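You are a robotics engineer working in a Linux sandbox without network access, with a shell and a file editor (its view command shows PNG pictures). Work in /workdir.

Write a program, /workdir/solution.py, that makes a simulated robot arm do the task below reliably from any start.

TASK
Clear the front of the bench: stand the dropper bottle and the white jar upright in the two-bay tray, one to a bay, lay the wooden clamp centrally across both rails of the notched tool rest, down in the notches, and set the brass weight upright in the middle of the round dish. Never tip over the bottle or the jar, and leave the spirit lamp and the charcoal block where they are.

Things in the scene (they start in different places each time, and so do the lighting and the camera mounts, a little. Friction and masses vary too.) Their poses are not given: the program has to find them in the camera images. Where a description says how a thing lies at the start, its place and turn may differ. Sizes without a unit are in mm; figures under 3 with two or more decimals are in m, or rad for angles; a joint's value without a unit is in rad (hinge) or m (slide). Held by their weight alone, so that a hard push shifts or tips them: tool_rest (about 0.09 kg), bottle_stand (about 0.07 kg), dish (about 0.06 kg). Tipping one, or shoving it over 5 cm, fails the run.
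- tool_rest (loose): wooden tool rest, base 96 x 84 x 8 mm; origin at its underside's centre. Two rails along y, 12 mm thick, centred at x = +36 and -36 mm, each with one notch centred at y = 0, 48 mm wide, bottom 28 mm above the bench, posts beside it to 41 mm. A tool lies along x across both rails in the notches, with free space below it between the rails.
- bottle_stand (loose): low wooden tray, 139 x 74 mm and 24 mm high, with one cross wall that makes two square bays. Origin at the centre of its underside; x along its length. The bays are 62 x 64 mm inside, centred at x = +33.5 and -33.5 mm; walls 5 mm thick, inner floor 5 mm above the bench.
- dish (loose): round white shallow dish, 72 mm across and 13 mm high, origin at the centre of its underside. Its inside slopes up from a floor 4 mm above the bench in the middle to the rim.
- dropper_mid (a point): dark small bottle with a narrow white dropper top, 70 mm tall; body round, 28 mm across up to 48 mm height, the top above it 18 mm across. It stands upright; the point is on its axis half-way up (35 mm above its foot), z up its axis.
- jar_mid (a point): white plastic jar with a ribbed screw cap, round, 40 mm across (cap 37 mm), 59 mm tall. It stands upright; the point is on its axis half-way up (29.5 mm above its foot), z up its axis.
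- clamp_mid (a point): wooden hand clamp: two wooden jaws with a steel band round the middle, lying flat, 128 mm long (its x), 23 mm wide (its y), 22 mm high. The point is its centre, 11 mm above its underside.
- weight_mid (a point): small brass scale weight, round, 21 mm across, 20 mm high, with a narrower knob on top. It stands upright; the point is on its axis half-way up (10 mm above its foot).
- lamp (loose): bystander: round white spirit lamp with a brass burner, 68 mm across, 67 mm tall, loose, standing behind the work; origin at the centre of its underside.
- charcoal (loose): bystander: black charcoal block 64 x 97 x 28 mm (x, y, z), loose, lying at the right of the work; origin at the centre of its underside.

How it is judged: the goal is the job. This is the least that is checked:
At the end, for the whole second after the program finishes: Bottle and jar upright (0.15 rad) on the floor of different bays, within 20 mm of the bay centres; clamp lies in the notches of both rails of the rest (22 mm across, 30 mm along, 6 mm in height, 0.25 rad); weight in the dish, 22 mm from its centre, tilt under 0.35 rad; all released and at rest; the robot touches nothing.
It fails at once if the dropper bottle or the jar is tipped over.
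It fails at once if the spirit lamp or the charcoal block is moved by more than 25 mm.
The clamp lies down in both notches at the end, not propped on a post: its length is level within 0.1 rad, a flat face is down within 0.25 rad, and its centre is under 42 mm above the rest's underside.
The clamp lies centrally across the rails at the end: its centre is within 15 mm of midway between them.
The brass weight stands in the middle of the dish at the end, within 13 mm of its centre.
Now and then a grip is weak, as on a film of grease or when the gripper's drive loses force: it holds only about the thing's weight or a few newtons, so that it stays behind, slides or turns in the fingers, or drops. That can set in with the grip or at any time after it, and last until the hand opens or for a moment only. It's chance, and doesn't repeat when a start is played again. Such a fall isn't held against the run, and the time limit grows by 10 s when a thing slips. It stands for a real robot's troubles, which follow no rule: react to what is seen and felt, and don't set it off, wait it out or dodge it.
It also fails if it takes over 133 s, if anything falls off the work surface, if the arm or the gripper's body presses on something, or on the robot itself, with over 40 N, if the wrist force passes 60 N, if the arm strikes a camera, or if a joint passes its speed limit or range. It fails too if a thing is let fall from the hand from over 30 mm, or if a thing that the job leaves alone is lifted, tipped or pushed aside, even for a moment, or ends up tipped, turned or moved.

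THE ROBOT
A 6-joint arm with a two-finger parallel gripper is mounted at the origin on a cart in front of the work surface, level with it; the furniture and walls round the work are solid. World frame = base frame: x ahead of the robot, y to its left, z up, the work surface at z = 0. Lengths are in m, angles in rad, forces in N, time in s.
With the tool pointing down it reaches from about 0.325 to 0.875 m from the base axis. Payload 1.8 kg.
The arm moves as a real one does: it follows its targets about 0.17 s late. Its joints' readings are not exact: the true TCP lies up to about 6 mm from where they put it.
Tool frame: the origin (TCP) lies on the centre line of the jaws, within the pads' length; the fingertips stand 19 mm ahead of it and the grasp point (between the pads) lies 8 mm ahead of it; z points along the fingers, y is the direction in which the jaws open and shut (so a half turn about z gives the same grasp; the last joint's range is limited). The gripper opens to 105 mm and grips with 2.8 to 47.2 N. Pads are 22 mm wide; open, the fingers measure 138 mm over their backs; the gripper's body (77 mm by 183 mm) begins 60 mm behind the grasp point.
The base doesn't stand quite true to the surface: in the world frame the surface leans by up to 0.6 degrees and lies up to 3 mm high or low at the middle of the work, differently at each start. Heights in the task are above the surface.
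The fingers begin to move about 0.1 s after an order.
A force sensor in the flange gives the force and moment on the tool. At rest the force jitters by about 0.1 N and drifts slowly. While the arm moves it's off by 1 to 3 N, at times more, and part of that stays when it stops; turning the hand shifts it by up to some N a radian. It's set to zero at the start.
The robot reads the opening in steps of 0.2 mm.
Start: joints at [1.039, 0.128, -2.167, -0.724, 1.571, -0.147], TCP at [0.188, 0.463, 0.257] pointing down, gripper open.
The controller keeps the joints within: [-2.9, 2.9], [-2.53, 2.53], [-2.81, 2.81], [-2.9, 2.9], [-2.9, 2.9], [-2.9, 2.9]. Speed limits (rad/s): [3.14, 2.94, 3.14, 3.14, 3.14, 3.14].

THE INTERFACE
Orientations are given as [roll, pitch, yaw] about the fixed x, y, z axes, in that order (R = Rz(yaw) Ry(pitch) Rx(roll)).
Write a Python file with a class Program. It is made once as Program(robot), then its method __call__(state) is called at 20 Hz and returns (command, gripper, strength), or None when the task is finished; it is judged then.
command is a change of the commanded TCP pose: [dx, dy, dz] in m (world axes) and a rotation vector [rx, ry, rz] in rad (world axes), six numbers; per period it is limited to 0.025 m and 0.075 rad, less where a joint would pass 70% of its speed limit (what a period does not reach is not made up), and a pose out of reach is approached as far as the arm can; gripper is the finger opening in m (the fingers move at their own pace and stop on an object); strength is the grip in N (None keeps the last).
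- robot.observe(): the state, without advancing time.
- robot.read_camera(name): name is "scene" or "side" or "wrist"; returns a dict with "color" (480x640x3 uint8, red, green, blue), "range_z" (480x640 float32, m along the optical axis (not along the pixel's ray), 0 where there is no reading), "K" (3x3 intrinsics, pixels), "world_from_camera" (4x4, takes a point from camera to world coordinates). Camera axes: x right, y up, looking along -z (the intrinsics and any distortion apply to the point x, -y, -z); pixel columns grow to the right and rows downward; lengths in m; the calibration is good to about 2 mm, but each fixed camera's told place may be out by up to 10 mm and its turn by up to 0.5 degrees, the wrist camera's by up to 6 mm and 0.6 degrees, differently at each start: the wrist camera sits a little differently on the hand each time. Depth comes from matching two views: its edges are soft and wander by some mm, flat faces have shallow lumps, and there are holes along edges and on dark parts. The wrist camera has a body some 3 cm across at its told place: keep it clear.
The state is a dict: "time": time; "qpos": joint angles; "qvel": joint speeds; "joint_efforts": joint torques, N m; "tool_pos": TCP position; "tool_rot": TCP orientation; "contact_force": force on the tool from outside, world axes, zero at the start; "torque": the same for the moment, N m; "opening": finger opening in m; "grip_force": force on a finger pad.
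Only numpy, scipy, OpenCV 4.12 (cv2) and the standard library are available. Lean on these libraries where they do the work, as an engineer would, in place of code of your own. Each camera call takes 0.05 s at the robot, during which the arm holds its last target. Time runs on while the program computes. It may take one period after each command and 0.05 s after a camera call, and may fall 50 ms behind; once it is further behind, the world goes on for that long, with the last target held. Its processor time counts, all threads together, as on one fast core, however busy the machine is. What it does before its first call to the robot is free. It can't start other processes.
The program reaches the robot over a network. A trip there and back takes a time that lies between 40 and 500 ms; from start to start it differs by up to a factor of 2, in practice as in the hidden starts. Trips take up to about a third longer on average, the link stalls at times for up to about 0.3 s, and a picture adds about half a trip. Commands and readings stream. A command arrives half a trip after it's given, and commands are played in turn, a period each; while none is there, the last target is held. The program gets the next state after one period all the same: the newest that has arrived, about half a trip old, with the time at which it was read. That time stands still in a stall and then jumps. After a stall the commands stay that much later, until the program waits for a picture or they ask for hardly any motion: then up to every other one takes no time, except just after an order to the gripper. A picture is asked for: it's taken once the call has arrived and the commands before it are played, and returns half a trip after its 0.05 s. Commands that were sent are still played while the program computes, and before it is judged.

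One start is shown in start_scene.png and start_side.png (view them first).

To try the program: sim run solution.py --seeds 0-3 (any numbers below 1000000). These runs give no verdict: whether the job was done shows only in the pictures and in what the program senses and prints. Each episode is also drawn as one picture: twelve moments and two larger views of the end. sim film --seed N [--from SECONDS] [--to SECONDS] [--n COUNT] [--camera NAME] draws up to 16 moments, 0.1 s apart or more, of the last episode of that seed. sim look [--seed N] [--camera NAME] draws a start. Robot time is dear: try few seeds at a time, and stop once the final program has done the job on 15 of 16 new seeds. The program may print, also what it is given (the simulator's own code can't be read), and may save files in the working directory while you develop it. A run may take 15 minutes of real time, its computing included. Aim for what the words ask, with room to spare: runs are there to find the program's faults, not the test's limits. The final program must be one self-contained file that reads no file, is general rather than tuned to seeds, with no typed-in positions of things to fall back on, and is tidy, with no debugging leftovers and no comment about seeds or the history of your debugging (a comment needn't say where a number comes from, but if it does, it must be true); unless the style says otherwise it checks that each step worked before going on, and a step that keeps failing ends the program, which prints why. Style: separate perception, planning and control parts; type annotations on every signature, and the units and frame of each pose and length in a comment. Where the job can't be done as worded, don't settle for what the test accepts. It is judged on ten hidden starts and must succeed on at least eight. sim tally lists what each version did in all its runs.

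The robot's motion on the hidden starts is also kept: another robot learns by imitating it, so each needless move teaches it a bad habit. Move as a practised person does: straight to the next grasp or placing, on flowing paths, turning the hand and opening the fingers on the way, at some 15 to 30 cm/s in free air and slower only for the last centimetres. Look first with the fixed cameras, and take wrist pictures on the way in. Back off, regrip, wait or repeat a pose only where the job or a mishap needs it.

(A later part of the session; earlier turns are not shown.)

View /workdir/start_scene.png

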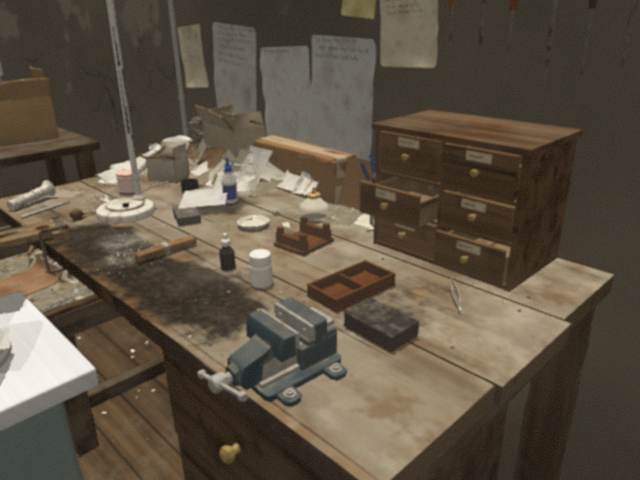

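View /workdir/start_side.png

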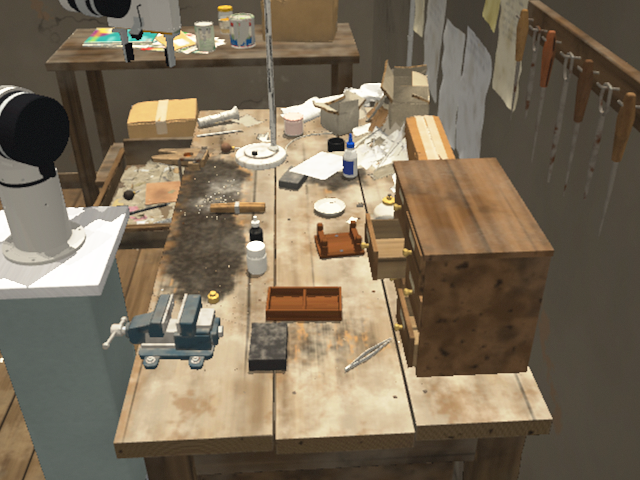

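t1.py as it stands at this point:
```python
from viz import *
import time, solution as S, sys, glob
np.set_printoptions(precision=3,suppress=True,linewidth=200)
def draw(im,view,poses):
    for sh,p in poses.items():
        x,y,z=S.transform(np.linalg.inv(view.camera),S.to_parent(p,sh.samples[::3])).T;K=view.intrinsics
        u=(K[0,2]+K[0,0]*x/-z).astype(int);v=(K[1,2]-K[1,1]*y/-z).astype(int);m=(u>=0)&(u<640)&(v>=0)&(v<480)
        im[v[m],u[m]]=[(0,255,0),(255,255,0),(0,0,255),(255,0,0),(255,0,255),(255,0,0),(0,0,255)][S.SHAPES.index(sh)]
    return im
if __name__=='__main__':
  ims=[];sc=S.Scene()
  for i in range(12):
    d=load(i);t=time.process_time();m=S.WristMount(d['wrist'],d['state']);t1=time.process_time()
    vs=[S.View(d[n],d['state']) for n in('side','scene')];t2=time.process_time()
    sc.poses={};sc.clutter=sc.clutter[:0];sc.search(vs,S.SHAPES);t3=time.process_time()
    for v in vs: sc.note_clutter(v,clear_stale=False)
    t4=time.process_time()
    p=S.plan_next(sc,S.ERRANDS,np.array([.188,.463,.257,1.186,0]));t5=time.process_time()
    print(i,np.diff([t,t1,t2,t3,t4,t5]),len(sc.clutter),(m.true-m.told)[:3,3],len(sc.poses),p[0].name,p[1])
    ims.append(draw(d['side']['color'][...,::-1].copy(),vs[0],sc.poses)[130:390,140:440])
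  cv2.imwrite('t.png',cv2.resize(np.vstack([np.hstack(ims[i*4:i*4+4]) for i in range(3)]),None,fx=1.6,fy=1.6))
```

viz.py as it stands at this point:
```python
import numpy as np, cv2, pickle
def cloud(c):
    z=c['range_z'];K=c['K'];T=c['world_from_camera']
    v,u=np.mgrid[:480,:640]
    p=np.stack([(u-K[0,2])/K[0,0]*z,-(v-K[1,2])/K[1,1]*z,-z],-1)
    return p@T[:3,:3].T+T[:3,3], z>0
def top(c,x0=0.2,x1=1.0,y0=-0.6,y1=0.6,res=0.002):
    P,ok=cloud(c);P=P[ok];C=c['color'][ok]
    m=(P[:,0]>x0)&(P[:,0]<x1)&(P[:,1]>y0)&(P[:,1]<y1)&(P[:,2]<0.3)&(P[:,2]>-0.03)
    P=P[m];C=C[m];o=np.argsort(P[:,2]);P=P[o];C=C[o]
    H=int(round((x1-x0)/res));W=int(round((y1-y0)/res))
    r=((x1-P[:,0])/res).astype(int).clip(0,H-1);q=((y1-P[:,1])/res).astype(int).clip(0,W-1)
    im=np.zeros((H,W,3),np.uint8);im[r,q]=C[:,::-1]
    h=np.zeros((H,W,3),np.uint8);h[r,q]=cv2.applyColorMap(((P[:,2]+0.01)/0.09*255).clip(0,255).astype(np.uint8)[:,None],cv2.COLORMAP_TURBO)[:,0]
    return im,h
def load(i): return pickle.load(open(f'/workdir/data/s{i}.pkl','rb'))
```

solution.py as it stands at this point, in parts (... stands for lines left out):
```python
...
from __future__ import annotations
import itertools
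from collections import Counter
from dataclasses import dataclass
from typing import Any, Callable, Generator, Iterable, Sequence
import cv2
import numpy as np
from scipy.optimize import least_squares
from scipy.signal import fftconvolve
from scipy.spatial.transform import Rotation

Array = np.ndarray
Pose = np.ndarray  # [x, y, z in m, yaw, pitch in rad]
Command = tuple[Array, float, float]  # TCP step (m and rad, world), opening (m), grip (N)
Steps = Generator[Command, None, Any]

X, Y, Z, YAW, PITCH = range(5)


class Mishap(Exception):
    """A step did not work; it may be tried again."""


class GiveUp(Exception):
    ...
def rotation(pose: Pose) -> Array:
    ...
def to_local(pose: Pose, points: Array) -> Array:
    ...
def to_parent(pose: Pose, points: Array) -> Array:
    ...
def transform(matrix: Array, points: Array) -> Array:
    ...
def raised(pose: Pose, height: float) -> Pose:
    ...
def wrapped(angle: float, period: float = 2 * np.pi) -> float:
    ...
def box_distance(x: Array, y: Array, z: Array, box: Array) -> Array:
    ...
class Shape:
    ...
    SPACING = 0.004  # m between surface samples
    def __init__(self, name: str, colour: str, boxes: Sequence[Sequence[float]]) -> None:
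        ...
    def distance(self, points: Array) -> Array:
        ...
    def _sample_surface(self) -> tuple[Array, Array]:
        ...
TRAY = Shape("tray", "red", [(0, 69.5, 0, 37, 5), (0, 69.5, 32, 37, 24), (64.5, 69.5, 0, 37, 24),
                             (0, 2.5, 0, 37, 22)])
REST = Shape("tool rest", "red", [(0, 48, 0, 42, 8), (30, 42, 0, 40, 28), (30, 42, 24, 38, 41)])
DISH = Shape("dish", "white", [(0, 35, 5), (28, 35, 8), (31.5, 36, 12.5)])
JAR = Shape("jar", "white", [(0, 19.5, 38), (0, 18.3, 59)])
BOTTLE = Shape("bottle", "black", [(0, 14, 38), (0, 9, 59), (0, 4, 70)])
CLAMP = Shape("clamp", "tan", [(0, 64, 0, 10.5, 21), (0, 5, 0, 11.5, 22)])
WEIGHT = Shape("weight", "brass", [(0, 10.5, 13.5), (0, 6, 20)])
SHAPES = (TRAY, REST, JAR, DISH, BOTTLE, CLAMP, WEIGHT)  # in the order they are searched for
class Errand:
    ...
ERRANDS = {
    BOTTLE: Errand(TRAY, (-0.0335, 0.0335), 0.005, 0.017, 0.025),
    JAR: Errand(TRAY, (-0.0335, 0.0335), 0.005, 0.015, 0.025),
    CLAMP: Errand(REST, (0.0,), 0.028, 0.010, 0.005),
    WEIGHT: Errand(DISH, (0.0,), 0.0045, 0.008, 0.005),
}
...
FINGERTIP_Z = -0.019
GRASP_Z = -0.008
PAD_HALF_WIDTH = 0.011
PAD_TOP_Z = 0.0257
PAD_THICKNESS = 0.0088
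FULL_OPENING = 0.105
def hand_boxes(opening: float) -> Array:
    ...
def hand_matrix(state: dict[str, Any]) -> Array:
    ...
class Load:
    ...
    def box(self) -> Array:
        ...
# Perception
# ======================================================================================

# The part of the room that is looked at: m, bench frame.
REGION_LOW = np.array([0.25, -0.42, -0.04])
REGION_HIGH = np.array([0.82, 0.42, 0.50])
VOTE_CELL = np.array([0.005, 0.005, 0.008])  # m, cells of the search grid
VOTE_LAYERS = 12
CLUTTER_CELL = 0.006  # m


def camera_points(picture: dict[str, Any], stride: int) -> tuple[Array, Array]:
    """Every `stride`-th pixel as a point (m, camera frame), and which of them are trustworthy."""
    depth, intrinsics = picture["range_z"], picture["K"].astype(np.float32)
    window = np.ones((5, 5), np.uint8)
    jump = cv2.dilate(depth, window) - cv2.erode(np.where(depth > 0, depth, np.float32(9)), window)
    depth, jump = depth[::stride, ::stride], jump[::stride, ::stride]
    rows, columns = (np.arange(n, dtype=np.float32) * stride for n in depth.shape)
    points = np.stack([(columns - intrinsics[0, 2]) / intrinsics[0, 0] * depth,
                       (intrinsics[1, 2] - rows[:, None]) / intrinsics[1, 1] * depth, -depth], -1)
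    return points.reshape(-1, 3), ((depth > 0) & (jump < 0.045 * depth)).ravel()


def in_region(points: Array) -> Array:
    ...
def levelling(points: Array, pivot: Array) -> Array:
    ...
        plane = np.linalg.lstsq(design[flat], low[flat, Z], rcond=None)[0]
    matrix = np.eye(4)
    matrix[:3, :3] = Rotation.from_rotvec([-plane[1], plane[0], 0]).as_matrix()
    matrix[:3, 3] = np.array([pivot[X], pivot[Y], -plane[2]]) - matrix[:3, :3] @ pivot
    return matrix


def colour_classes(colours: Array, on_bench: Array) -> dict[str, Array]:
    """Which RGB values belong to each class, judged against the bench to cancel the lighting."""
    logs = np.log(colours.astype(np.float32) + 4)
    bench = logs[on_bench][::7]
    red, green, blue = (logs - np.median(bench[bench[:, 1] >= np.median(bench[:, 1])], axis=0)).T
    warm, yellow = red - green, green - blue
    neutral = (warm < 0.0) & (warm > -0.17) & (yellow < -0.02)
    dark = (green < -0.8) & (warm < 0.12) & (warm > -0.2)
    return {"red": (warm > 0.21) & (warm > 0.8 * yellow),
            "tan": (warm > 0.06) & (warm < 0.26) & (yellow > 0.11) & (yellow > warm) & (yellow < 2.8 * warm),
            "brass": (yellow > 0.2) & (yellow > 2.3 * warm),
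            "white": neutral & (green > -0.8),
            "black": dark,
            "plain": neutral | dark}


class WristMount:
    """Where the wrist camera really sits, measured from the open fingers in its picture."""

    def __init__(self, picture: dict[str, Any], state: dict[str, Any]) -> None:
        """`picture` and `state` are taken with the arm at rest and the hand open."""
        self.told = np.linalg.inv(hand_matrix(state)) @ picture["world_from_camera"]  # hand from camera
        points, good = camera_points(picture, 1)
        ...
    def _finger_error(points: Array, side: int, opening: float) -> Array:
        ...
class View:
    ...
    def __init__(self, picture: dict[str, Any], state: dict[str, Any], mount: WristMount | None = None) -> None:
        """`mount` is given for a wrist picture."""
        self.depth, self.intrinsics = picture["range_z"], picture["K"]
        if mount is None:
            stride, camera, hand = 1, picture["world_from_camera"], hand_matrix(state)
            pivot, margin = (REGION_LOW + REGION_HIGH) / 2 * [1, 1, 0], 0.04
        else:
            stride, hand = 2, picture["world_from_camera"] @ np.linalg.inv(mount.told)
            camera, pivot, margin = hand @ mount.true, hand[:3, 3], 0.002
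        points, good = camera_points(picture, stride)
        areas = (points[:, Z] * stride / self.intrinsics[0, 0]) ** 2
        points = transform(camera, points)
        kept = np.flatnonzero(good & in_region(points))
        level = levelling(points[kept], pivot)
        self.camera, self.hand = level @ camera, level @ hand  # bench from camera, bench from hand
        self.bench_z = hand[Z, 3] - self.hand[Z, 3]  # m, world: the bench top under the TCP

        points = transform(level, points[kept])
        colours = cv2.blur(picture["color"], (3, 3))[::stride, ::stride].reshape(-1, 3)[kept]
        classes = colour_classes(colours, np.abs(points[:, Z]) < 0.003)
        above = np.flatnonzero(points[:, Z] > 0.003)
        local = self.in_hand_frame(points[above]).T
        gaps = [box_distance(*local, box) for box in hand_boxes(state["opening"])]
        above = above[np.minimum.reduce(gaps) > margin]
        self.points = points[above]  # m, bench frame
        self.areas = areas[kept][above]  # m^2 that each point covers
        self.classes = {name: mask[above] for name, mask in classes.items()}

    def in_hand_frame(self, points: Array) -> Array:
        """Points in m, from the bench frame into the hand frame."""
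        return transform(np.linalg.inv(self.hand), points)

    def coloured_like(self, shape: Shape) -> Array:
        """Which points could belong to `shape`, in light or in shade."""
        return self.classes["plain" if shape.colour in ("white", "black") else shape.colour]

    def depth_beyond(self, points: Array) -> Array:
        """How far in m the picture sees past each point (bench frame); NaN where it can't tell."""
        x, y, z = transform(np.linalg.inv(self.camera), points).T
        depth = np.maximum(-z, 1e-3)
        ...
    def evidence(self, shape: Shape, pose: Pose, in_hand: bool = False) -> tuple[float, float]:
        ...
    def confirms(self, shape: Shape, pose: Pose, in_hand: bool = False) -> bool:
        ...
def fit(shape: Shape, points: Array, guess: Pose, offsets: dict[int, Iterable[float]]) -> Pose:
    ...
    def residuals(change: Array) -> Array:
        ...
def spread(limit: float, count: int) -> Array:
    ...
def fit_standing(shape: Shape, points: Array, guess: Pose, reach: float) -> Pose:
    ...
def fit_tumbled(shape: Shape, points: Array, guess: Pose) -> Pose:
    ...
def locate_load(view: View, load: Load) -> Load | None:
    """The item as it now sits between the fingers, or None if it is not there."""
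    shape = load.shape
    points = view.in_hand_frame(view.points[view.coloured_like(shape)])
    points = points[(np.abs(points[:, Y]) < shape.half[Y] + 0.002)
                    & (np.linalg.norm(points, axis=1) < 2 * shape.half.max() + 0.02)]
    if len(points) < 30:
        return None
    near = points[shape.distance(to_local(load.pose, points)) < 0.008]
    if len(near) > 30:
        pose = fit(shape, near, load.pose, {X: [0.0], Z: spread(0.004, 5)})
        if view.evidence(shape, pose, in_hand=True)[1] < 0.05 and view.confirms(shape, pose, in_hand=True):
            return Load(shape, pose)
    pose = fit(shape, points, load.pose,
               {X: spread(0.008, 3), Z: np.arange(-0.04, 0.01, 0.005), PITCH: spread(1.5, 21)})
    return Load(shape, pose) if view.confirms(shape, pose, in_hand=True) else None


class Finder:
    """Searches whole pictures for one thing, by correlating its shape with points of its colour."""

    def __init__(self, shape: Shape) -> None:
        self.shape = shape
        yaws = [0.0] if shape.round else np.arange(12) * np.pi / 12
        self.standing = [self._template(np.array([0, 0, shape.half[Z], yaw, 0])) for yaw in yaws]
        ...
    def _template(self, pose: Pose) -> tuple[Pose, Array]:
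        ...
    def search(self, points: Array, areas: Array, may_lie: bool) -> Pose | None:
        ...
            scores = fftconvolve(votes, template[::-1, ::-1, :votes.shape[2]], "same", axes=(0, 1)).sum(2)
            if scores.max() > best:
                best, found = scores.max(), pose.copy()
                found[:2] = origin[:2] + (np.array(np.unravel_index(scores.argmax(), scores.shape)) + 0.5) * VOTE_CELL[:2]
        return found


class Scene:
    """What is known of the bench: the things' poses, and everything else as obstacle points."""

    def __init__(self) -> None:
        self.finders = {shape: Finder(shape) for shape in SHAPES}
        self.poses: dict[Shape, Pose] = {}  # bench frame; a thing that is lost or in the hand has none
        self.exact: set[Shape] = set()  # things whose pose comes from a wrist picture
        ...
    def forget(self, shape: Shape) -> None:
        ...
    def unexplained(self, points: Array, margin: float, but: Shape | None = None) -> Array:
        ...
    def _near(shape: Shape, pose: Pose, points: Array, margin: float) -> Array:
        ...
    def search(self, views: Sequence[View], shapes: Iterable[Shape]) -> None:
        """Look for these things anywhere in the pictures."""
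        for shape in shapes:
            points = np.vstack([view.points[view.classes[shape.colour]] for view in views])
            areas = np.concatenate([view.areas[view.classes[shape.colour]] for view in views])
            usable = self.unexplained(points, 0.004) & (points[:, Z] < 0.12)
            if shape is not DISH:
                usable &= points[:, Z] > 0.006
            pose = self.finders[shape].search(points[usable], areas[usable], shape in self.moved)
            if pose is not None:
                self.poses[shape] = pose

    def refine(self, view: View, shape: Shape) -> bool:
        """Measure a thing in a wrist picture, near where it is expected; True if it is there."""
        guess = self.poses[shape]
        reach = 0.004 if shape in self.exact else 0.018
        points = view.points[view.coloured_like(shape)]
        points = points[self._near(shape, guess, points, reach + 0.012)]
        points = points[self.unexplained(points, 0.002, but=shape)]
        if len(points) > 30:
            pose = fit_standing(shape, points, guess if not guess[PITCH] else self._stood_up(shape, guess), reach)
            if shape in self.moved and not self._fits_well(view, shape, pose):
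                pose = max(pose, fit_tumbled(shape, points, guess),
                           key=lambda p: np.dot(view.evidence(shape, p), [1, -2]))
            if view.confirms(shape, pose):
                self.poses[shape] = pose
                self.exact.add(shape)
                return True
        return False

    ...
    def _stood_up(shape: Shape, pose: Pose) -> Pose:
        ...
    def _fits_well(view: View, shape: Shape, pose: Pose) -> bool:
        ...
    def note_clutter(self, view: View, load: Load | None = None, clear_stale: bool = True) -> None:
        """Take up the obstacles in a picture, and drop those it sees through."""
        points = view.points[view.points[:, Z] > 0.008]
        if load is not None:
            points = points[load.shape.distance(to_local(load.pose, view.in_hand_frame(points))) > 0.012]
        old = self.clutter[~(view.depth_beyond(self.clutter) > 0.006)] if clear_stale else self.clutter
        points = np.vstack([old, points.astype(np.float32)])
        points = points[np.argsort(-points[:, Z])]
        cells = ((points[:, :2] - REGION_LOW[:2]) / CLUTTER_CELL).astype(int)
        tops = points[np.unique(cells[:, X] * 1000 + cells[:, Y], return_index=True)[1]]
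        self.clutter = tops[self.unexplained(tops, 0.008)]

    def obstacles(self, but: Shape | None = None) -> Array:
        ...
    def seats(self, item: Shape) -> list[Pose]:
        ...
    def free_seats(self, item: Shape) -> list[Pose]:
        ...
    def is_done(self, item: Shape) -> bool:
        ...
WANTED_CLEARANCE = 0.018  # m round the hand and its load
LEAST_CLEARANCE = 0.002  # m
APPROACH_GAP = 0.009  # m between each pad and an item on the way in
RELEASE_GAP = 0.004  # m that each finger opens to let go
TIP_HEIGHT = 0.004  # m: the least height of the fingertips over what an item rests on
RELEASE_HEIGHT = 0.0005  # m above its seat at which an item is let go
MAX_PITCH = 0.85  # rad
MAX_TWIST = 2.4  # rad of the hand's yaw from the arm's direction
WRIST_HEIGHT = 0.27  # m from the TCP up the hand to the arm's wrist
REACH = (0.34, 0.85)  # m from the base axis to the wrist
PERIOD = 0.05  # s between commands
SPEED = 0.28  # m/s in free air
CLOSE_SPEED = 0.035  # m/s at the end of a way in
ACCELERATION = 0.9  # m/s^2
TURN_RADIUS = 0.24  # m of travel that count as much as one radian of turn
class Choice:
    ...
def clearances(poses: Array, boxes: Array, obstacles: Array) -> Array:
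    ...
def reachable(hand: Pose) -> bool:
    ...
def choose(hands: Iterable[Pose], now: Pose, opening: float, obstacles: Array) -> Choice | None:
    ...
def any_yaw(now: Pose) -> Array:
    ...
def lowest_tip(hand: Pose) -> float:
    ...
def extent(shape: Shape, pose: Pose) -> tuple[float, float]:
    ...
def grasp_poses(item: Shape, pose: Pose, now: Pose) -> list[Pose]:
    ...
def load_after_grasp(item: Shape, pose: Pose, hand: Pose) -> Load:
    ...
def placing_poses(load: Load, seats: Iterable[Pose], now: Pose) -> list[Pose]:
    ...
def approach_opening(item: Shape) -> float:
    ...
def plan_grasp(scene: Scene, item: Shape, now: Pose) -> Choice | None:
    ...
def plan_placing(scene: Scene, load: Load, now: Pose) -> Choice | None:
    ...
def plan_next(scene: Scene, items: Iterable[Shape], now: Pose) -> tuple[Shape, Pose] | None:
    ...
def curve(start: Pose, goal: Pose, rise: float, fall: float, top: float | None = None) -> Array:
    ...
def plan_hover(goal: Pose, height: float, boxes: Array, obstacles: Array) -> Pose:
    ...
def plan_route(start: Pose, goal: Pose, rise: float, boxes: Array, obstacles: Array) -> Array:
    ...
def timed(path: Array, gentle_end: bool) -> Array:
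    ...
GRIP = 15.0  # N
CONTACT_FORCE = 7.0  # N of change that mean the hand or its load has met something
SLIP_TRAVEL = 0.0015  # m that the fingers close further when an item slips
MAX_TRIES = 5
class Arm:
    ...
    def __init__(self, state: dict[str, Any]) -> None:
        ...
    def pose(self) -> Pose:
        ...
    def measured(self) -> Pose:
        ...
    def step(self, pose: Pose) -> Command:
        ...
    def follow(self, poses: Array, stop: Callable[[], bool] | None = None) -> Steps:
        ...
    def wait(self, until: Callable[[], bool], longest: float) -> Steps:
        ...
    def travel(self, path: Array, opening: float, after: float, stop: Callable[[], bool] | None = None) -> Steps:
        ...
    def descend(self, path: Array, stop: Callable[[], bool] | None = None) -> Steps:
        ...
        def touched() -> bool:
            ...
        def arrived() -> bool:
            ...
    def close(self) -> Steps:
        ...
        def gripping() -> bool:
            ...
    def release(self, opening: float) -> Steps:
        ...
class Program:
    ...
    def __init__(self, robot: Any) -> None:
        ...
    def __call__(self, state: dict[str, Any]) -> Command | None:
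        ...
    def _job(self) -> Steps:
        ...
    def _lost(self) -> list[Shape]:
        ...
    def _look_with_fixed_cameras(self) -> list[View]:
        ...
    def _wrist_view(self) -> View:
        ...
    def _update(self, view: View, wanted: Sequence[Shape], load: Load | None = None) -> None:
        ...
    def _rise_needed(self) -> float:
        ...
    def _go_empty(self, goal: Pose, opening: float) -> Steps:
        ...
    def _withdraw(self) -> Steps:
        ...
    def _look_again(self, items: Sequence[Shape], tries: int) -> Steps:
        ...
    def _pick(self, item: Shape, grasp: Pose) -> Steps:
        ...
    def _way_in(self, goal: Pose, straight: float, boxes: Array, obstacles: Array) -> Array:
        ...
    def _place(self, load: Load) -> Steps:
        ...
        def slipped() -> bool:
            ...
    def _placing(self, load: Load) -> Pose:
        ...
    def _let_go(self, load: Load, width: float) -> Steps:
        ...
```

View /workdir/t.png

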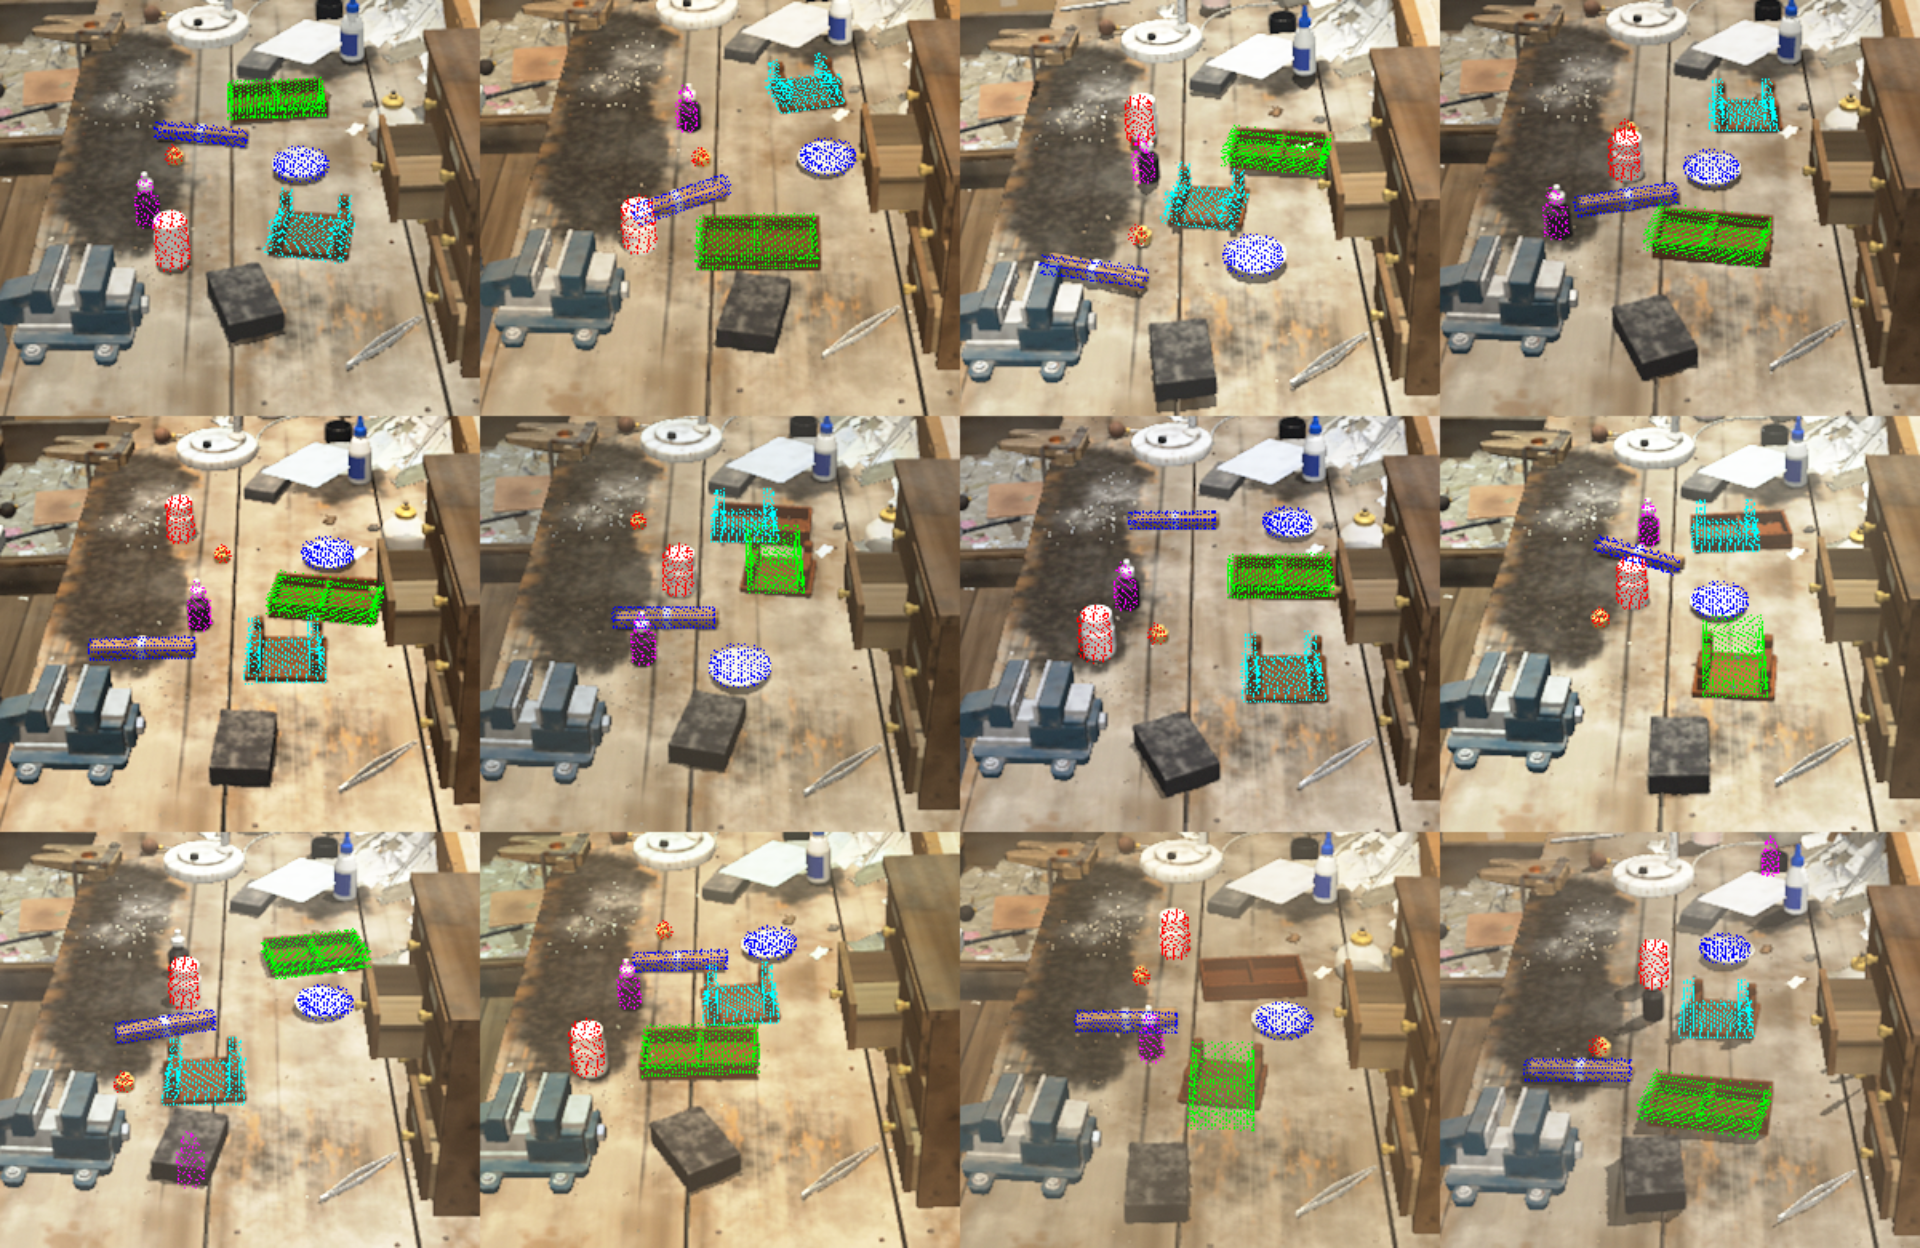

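```bash
cd /workdir; cat > p1.py <<'E'
import re
s=open('solution.py').read()
def rep(a,b):
    global s
    assert s.count(a)==1,(s.count(a),a)
    s=s.replace(a,b)
rep('''which of them are trustworthy."""''','''which are clear of depth edges."""''')
rep('''kept = np.flatnonzero(good & in_region(points))''','''kept = np.flatnonzero((areas > 0) & in_region(points))''')
a=s.index("        classes = colour_classes(colours, np.abs");b=s.index("    def in_hand_frame")
s=s[:a]+'''        classes = colour_classes(colours, points[:, Z])
        above = np.flatnonzero(points[:, Z] > 0.003)
        local = self.in_hand_frame(points[above]).T
        own = above[np.minimum.reduce([box_distance(*local, box) for box in hand_boxes(state["opening"])]) < margin]
        others = np.delete(np.arange(len(points)), own)
        self.points = points[others]  # m, bench frame
        self.areas = areas[kept[others]]  # m^2 that each point covers
        self.solid = good[kept[others]] & (self.points[:, Z] > 0.003)  # firmly on a thing above the bench
        self.classes = {name: mask[others] for name, mask in classes.items()}

'''+s[b:]
rep('''def colour_classes(colours: Array, on_bench: Array) -> dict[str, Array]:
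    """Which RGB values belong to each class, judged against the bench to cancel the lighting."""''','''def colour_classes(colours: Array, heights: Array) -> dict[str, Array]:
    """Which points (RGB, m above the bench) are of each class; the bench's colour cancels the lighting."""''')
rep("logs[on_bench][::7]","logs[np.abs(heights) < 0.003][::7]")
a=s.index('    return {"red"');b=s.index("class WristMount")
s=s[:a]+'''    white, up = neutral & (green > -0.8), heights > 0.005
    return {"red": (warm > 0.21) & (warm > 0.8 * yellow),
            "tan": up & (warm > 0.06) & (warm < 0.26) & (yellow > np.maximum(warm, 0.11)) & (yellow < 2.8 * warm),
            "brass": up & (yellow > 0.2) & (yellow > 2.3 * warm),
            "white": white & (heights > 0.001),
            "black": up & (dark | white & (heights > 0.042)),  # with the bottle's white top
            "plain": neutral | dark}


'''+s[b:]
rep('''    def coloured_like(self, shape: Shape) -> Array:
        """Which points could belong to `shape`, in light or in shade."""
        return self.classes["plain" if shape.colour in ("white", "black") else shape.colour]''','''    def points_like(self, shape: Shape) -> Array:
        """The points (m, bench frame) whose colour could be that of `shape`, in light or in shade."""
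        return self.points[self.solid & self.classes["plain" if shape.colour in ("white", "black") else shape.colour]]''')
s=s.replace("view.points[view.coloured_like(shape)]","view.points_like(shape)")
rep("points = view.points[view.points[:, Z] > 0.008]","points = view.points[view.solid & (view.points[:, Z] > 0.008)]")
a=s.index("class Finder");b=s.index("class Scene")
s=s[:a]+'''def vote_grid(points: Array, areas: Array) -> Array:
    """The areas (m^2) of points (m, bench frame) summed in the cells of the search grid."""
    cells = ((points - REGION_LOW * [1, 1, 0]) / VOTE_CELL).astype(int)
    index = np.ravel_multi_index(cells.T, VOTE_SHAPE, mode="clip")
    return np.bincount(index, areas, np.prod(VOTE_SHAPE)).reshape(VOTE_SHAPE).astype(np.float32)


class Finder:
    """Searches whole pictures for one thing, by correlating its shape with points of its colour."""

    def __init__(self, shape: Shape) -> None:
        self.shape = shape
        yaws = [0.0] if shape.round else np.arange(18) * np.pi / 18
        self.standing = [self._template(np.array([0, 0, shape.half[Z], yaw, 0])) for yaw in yaws]
        self.lying = [self._template(np.array([0, 0, shape.half[X], yaw, np.pi / 2]))
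                      for yaw in np.arange(8) * np.pi / 4 if shape.round and shape in ERRANDS]

    def _template(self, pose: Pose) -> tuple[Pose, Array]:
        """Weights for a pose. A point of the right colour counts for it if on the shape and against
        it if close by; the first layer counts points of other colours within the outline against it."""
        cells = int((np.linalg.norm(self.shape.half) + 0.025) / VOTE_CELL[X])
        across = np.arange(-cells, cells + 1)
        grid = np.stack(np.meshgrid(across, across, np.arange(VOTE_SHAPE[Z]) + 0.5, indexing="ij"), -1) * VOTE_CELL
        distance = self.shape.distance(to_local(pose, grid))
        outside = distance.min(axis=2, keepdims=True)
        weights = np.clip((0.011 - distance) / 0.006, -1, 1) * (outside < 0.025)
        return pose, np.dstack([-1.0 * (outside < 0.001), weights]).astype(np.float32)

    def search(self, own: Array, foreign: Array, may_lie: bool) -> tuple[float, Pose]:
        """The best score and rough pose (bench frame), given the vote grids of its and other colours."""
        votes = np.dstack([foreign[..., :int(2 * self.shape.half[Z] / VOTE_CELL[Z]) + 1].sum(2), own])
        layers = np.flatnonzero(votes.any(axis=(0, 1)))
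        best, found = 0.0, np.zeros(5)
        for pose, template in self.standing + (self.lying if may_lie else []):
            scores = sum(cv2.filter2D(votes[..., i], -1, template[..., i], borderType=cv2.BORDER_CONSTANT) for i in layers)
            if scores.max() > best:
                cell = np.array(np.unravel_index(scores.argmax(), scores.shape))
                best, found = scores.max(), np.r_[REGION_LOW[:2] + (cell + 0.5) * VOTE_CELL[:2], pose[Z:]]
        return best / (len(self.shape.samples) * Shape.SPACING ** 2 / 4), found


'''+s[b:]
rep("VOTE_LAYERS = 12","VOTE_SHAPE = (114, 168, 12)")
a=s.index("        for shape in shapes:\n            points = np.vstack");b=s.index("    def refine")
s=s[:a]+'''        for shape in shapes:
            points = np.vstack([view.points for view in views])
            areas = np.concatenate([view.areas for view in views])
            own = np.concatenate([view.classes[shape.colour] for view in views])
            foreign = vote_grid(points[~own], areas[~own])
            own[own] = self.unexplained(points[own], 0.004) & (points[own, Z] < 0.12)
            score, pose = self.finders[shape].search(vote_grid(points[own], areas[own]), foreign, shape in self.moved)
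            if DEBUG:
                g=vote_grid(points[own], areas[own]);c=((pose[:2]-REGION_LOW[:2])/0.005).astype(int);r=int(shape.half[0]/0.005)+4;g[max(c[0]-r,0):c[0]+r,max(c[1]-r,0):c[1]+r]=0
                print('%s %.2f/%.2f'%(shape.name[:6],score,self.finders[shape].search(g,foreign,False)[0]),end='  ')
            if score > 0.2:
                self.poses[shape] = pose

'''+s[b:]
s=s.replace("X, Y, Z, YAW, PITCH = range(5)","X, Y, Z, YAW, PITCH = range(5)\nDEBUG=True")
open('solution.py','w').write(s)
E
python3 p1.py; OMP_NUM_THREADS=1 OPENBLAS_NUM_THREADS=1 python3 t1.py | cut -c1-175
```

View /workdir/t.png

```text
tray 0.32/0.19  tool r 0.56/0.00  jar 1.25/0.91  dish 1.15/0.19  bottle 1.33/0.79  clamp 0.73/0.01  weight 0.28/0.00  0 [0.007 0.032 1.066 0.007 0.008] 4016 [ 0.005  0.004 -0.
tray 1.34/0.48  tool r 0.99/0.00  jar 1.40/0.95  dish 1.39/0.24  bottle 1.32/0.89  clamp 0.62/0.12  weight 0.60/0.00  1 [0.005 0.032 1.006 0.007 0.008] 3759 [ 0.004 -0.003 -0.
tray 0.98/0.40  tool r 1.11/0.00  jar 1.70/0.94  dish 1.45/0.13  bottle 0.99/0.25  clamp 0.65/0.00  weight 0.63/0.00  2 [0.005 0.033 1.096 0.007 0.008] 3948 [ 0.006  0.002 -0.
tray 1.28/0.40  tool r 0.99/0.00  jar 1.74/0.91  dish 1.11/0.64  bottle 1.35/0.66  clamp 0.74/0.00  weight 0.50/0.00  3 [0.005 0.033 1.015 0.007 0.008] 3962 [ 0.001  0.002 -0.
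tray 1.08/0.47  tool r 1.12/0.00  jar 1.78/1.30  dish 0.96/0.41  bottle 0.94/0.81  clamp 1.06/0.00  weight 0.44/0.00  4 [0.005 0.031 1.415 0.008 0.008] 3888 [-0.003  0.003  0.
tray 0.19/0.19  tool r 0.73/0.07  jar 1.65/1.12  dish 1.52/0.37  bottle 1.39/0.71  clamp 0.36/0.00  weight 0.71/0.00  5 [0.005 0.034 1.119 0.008 0.004] 4420 [0.001 0.002 0.003
tray 0.62/0.35  tool r 1.03/0.00  jar 1.77/0.86  dish 1.25/0.35  bottle 1.20/0.49  clamp 0.74/0.00  weight 0.72/0.00  6 [0.005 0.034 1.305 0.007 0.008] 3926 [ 0.002  0.003 -0.
tray 0.34/0.01  tool r 0.01/0.00  jar 1.85/1.05  dish 1.25/0.16  bottle 1.25/0.51  clamp 0.63/0.00  weight 0.80/0.00  7 [0.004 0.031 1.067 0.007 0.006] 4106 [ 0.002 -0.    -0.
tray 0.51/0.51  tool r 0.31/0.00  jar 1.86/1.03  dish 1.16/0.19  bottle 0.71/0.50  clamp 0.84/0.00  weight 0.43/0.00  8 [0.005 0.037 1.208 0.008 0.009] 3928 [ 0.001  0.004 -0.
tray 1.12/0.41  tool r 0.93/0.00  jar 1.76/0.78  dish 1.14/0.11  bottle 0.91/0.76  clamp 0.43/0.00  weight 0.24/0.00  9 [0.004 0.031 1.096 0.008 0.008] 3802 [ 0.003 -0.001 -0.
tray 0.00/0.00  tool r 0.06/0.00  jar 1.95/1.10  dish 1.05/0.23  bottle 0.73/0.26  clamp 0.41/0.01  weight 0.35/0.00  10 [0.005 0.034 1.087 0.007 0.002] 4637 [ 0.005 -0.002  0
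tray 1.09/0.15  tool r 0.64/0.00  jar 1.49/0.87  dish 0.88/0.19  bottle 0.76/0.70  clamp 1.06/0.00  weight 0.78/0.00  11 [0.005 0.034 1.03  0.008 0.009] 3997 [0.006 0.003 0.00
```

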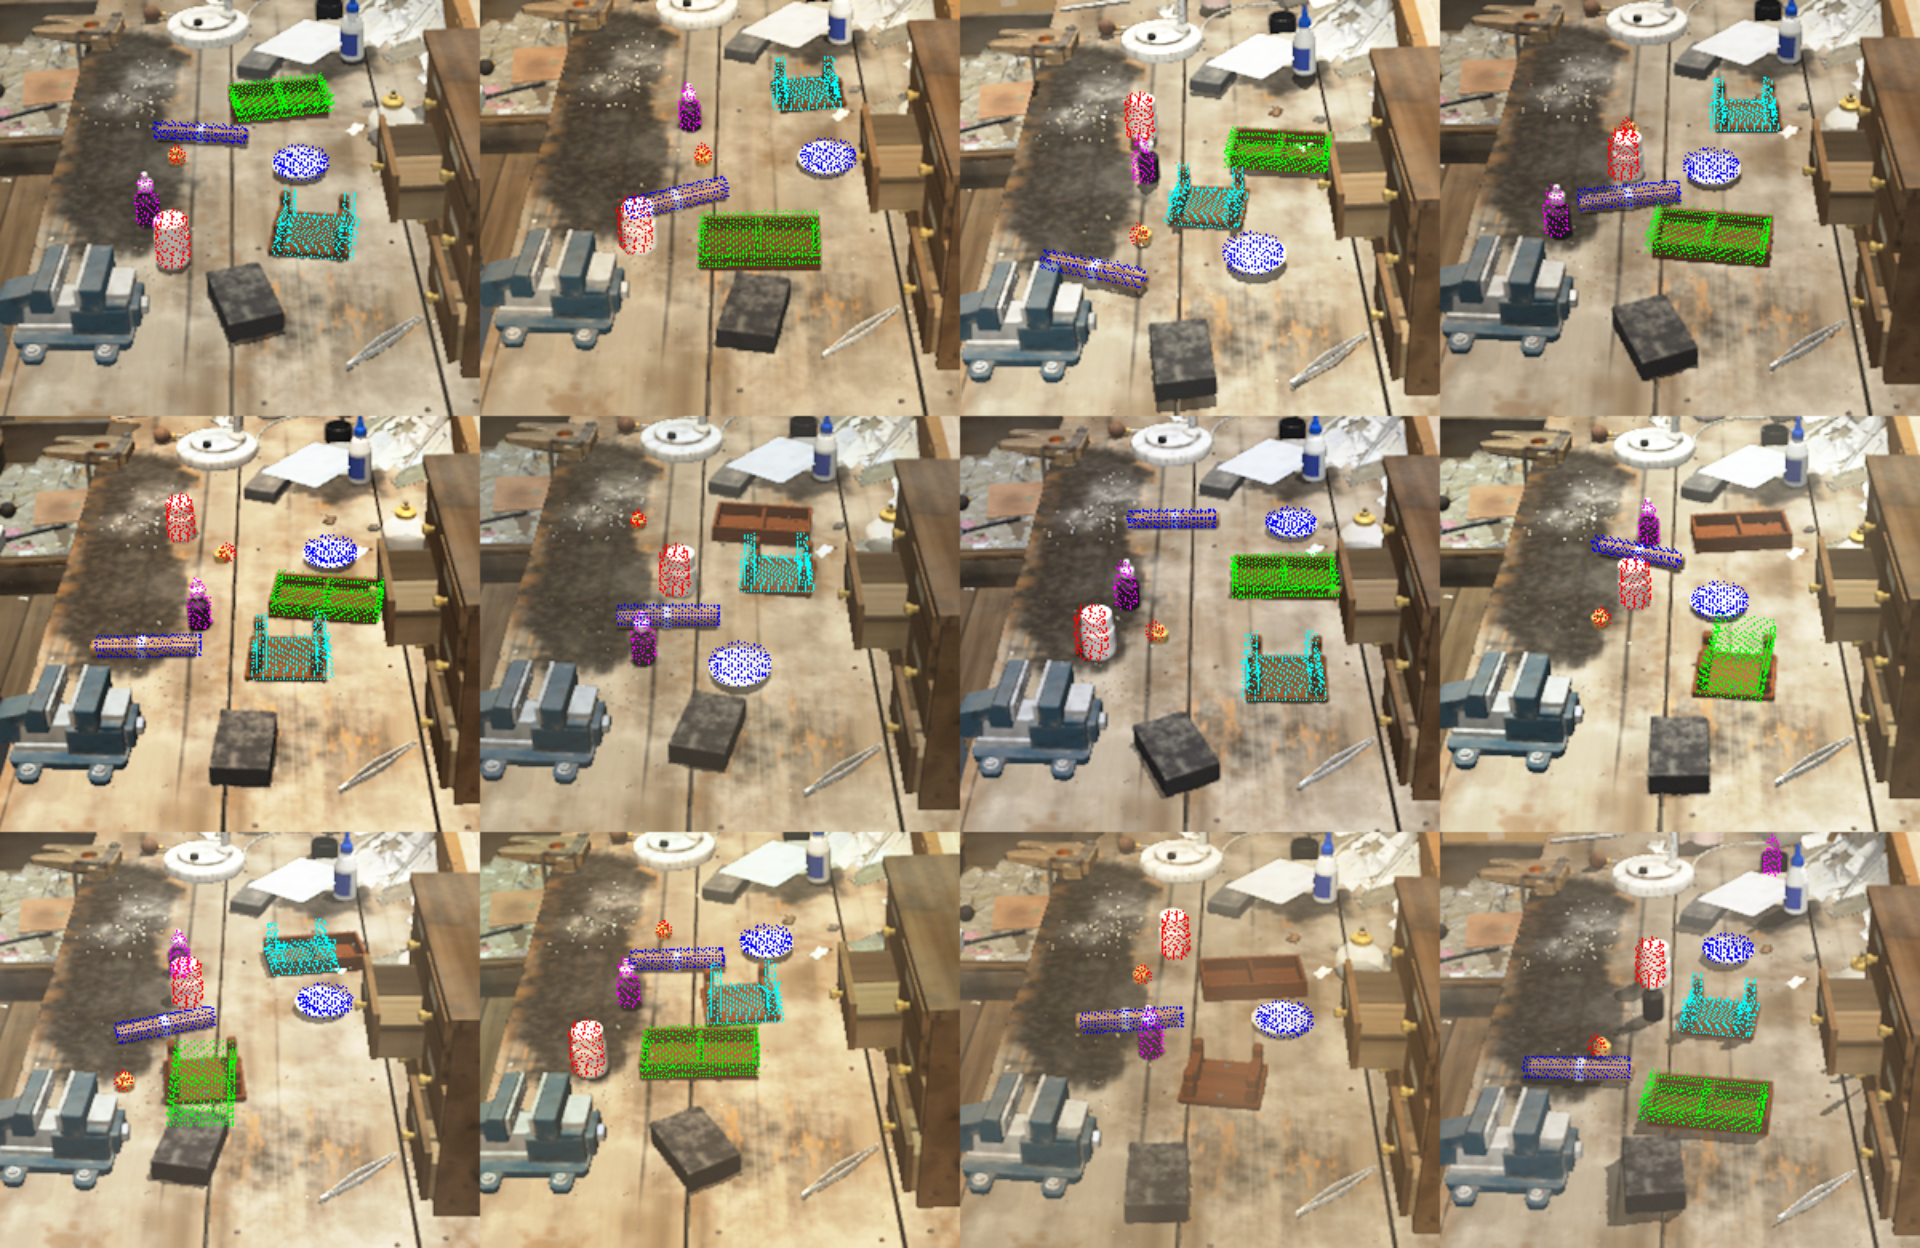

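```bash
cd /workdir; cat > a5.py <<'E'
from viz import *
import solution as S
def feats(c,stride=1):
    P,ok=cloud(c);reg=ok&(P[...,0]>0.3)&(P[...,0]<0.7)&(P[...,1]>-0.3)&(P[...,1]<0.2)
    lv=S.levelling(P[reg],np.array([.5,0,0.]));P=S.transform(lv,P);h=P[...,2]
    L=np.log(cv2.blur(c['color'],(3,3)).astype(np.float32)+4);B=L[reg&(abs(h)<0.003)];B=B[B[:,1]>np.median(B[:,1])];L-=np.median(B,0)
    m=reg&(h>0.005)&(h<0.07);return L[m],c['color'][m]
ims=[]
cs=[load(i)[n] for i in (0,2,5,7,8,10) for n in('side','scene')]+[pickle.load(open(f'data/w{k}.pkl','rb'))['pics'][j] for k in range(3) for j in (3,5)]
for c in cs:
    L,C=feats(c);im=np.full((440,320,3),255,np.uint8);im[::40]=200;im[:,::40]=200;im[320]=0;im[:,80]=0
    im[(320-(L[:,1]-L[:,2])*400).astype(int).clip(0,439),(80+(L[:,0]-L[:,1])*400).astype(int).clip(0,319)]=C[:,::-1];im[:,0]=(255,0,0);ims.append(im)
cv2.imwrite('t.png',np.vstack([np.hstack(ims[i*6:i*6+6]) for i in range(3)]))
E
python3 a5.py
```

View /workdir/t.png

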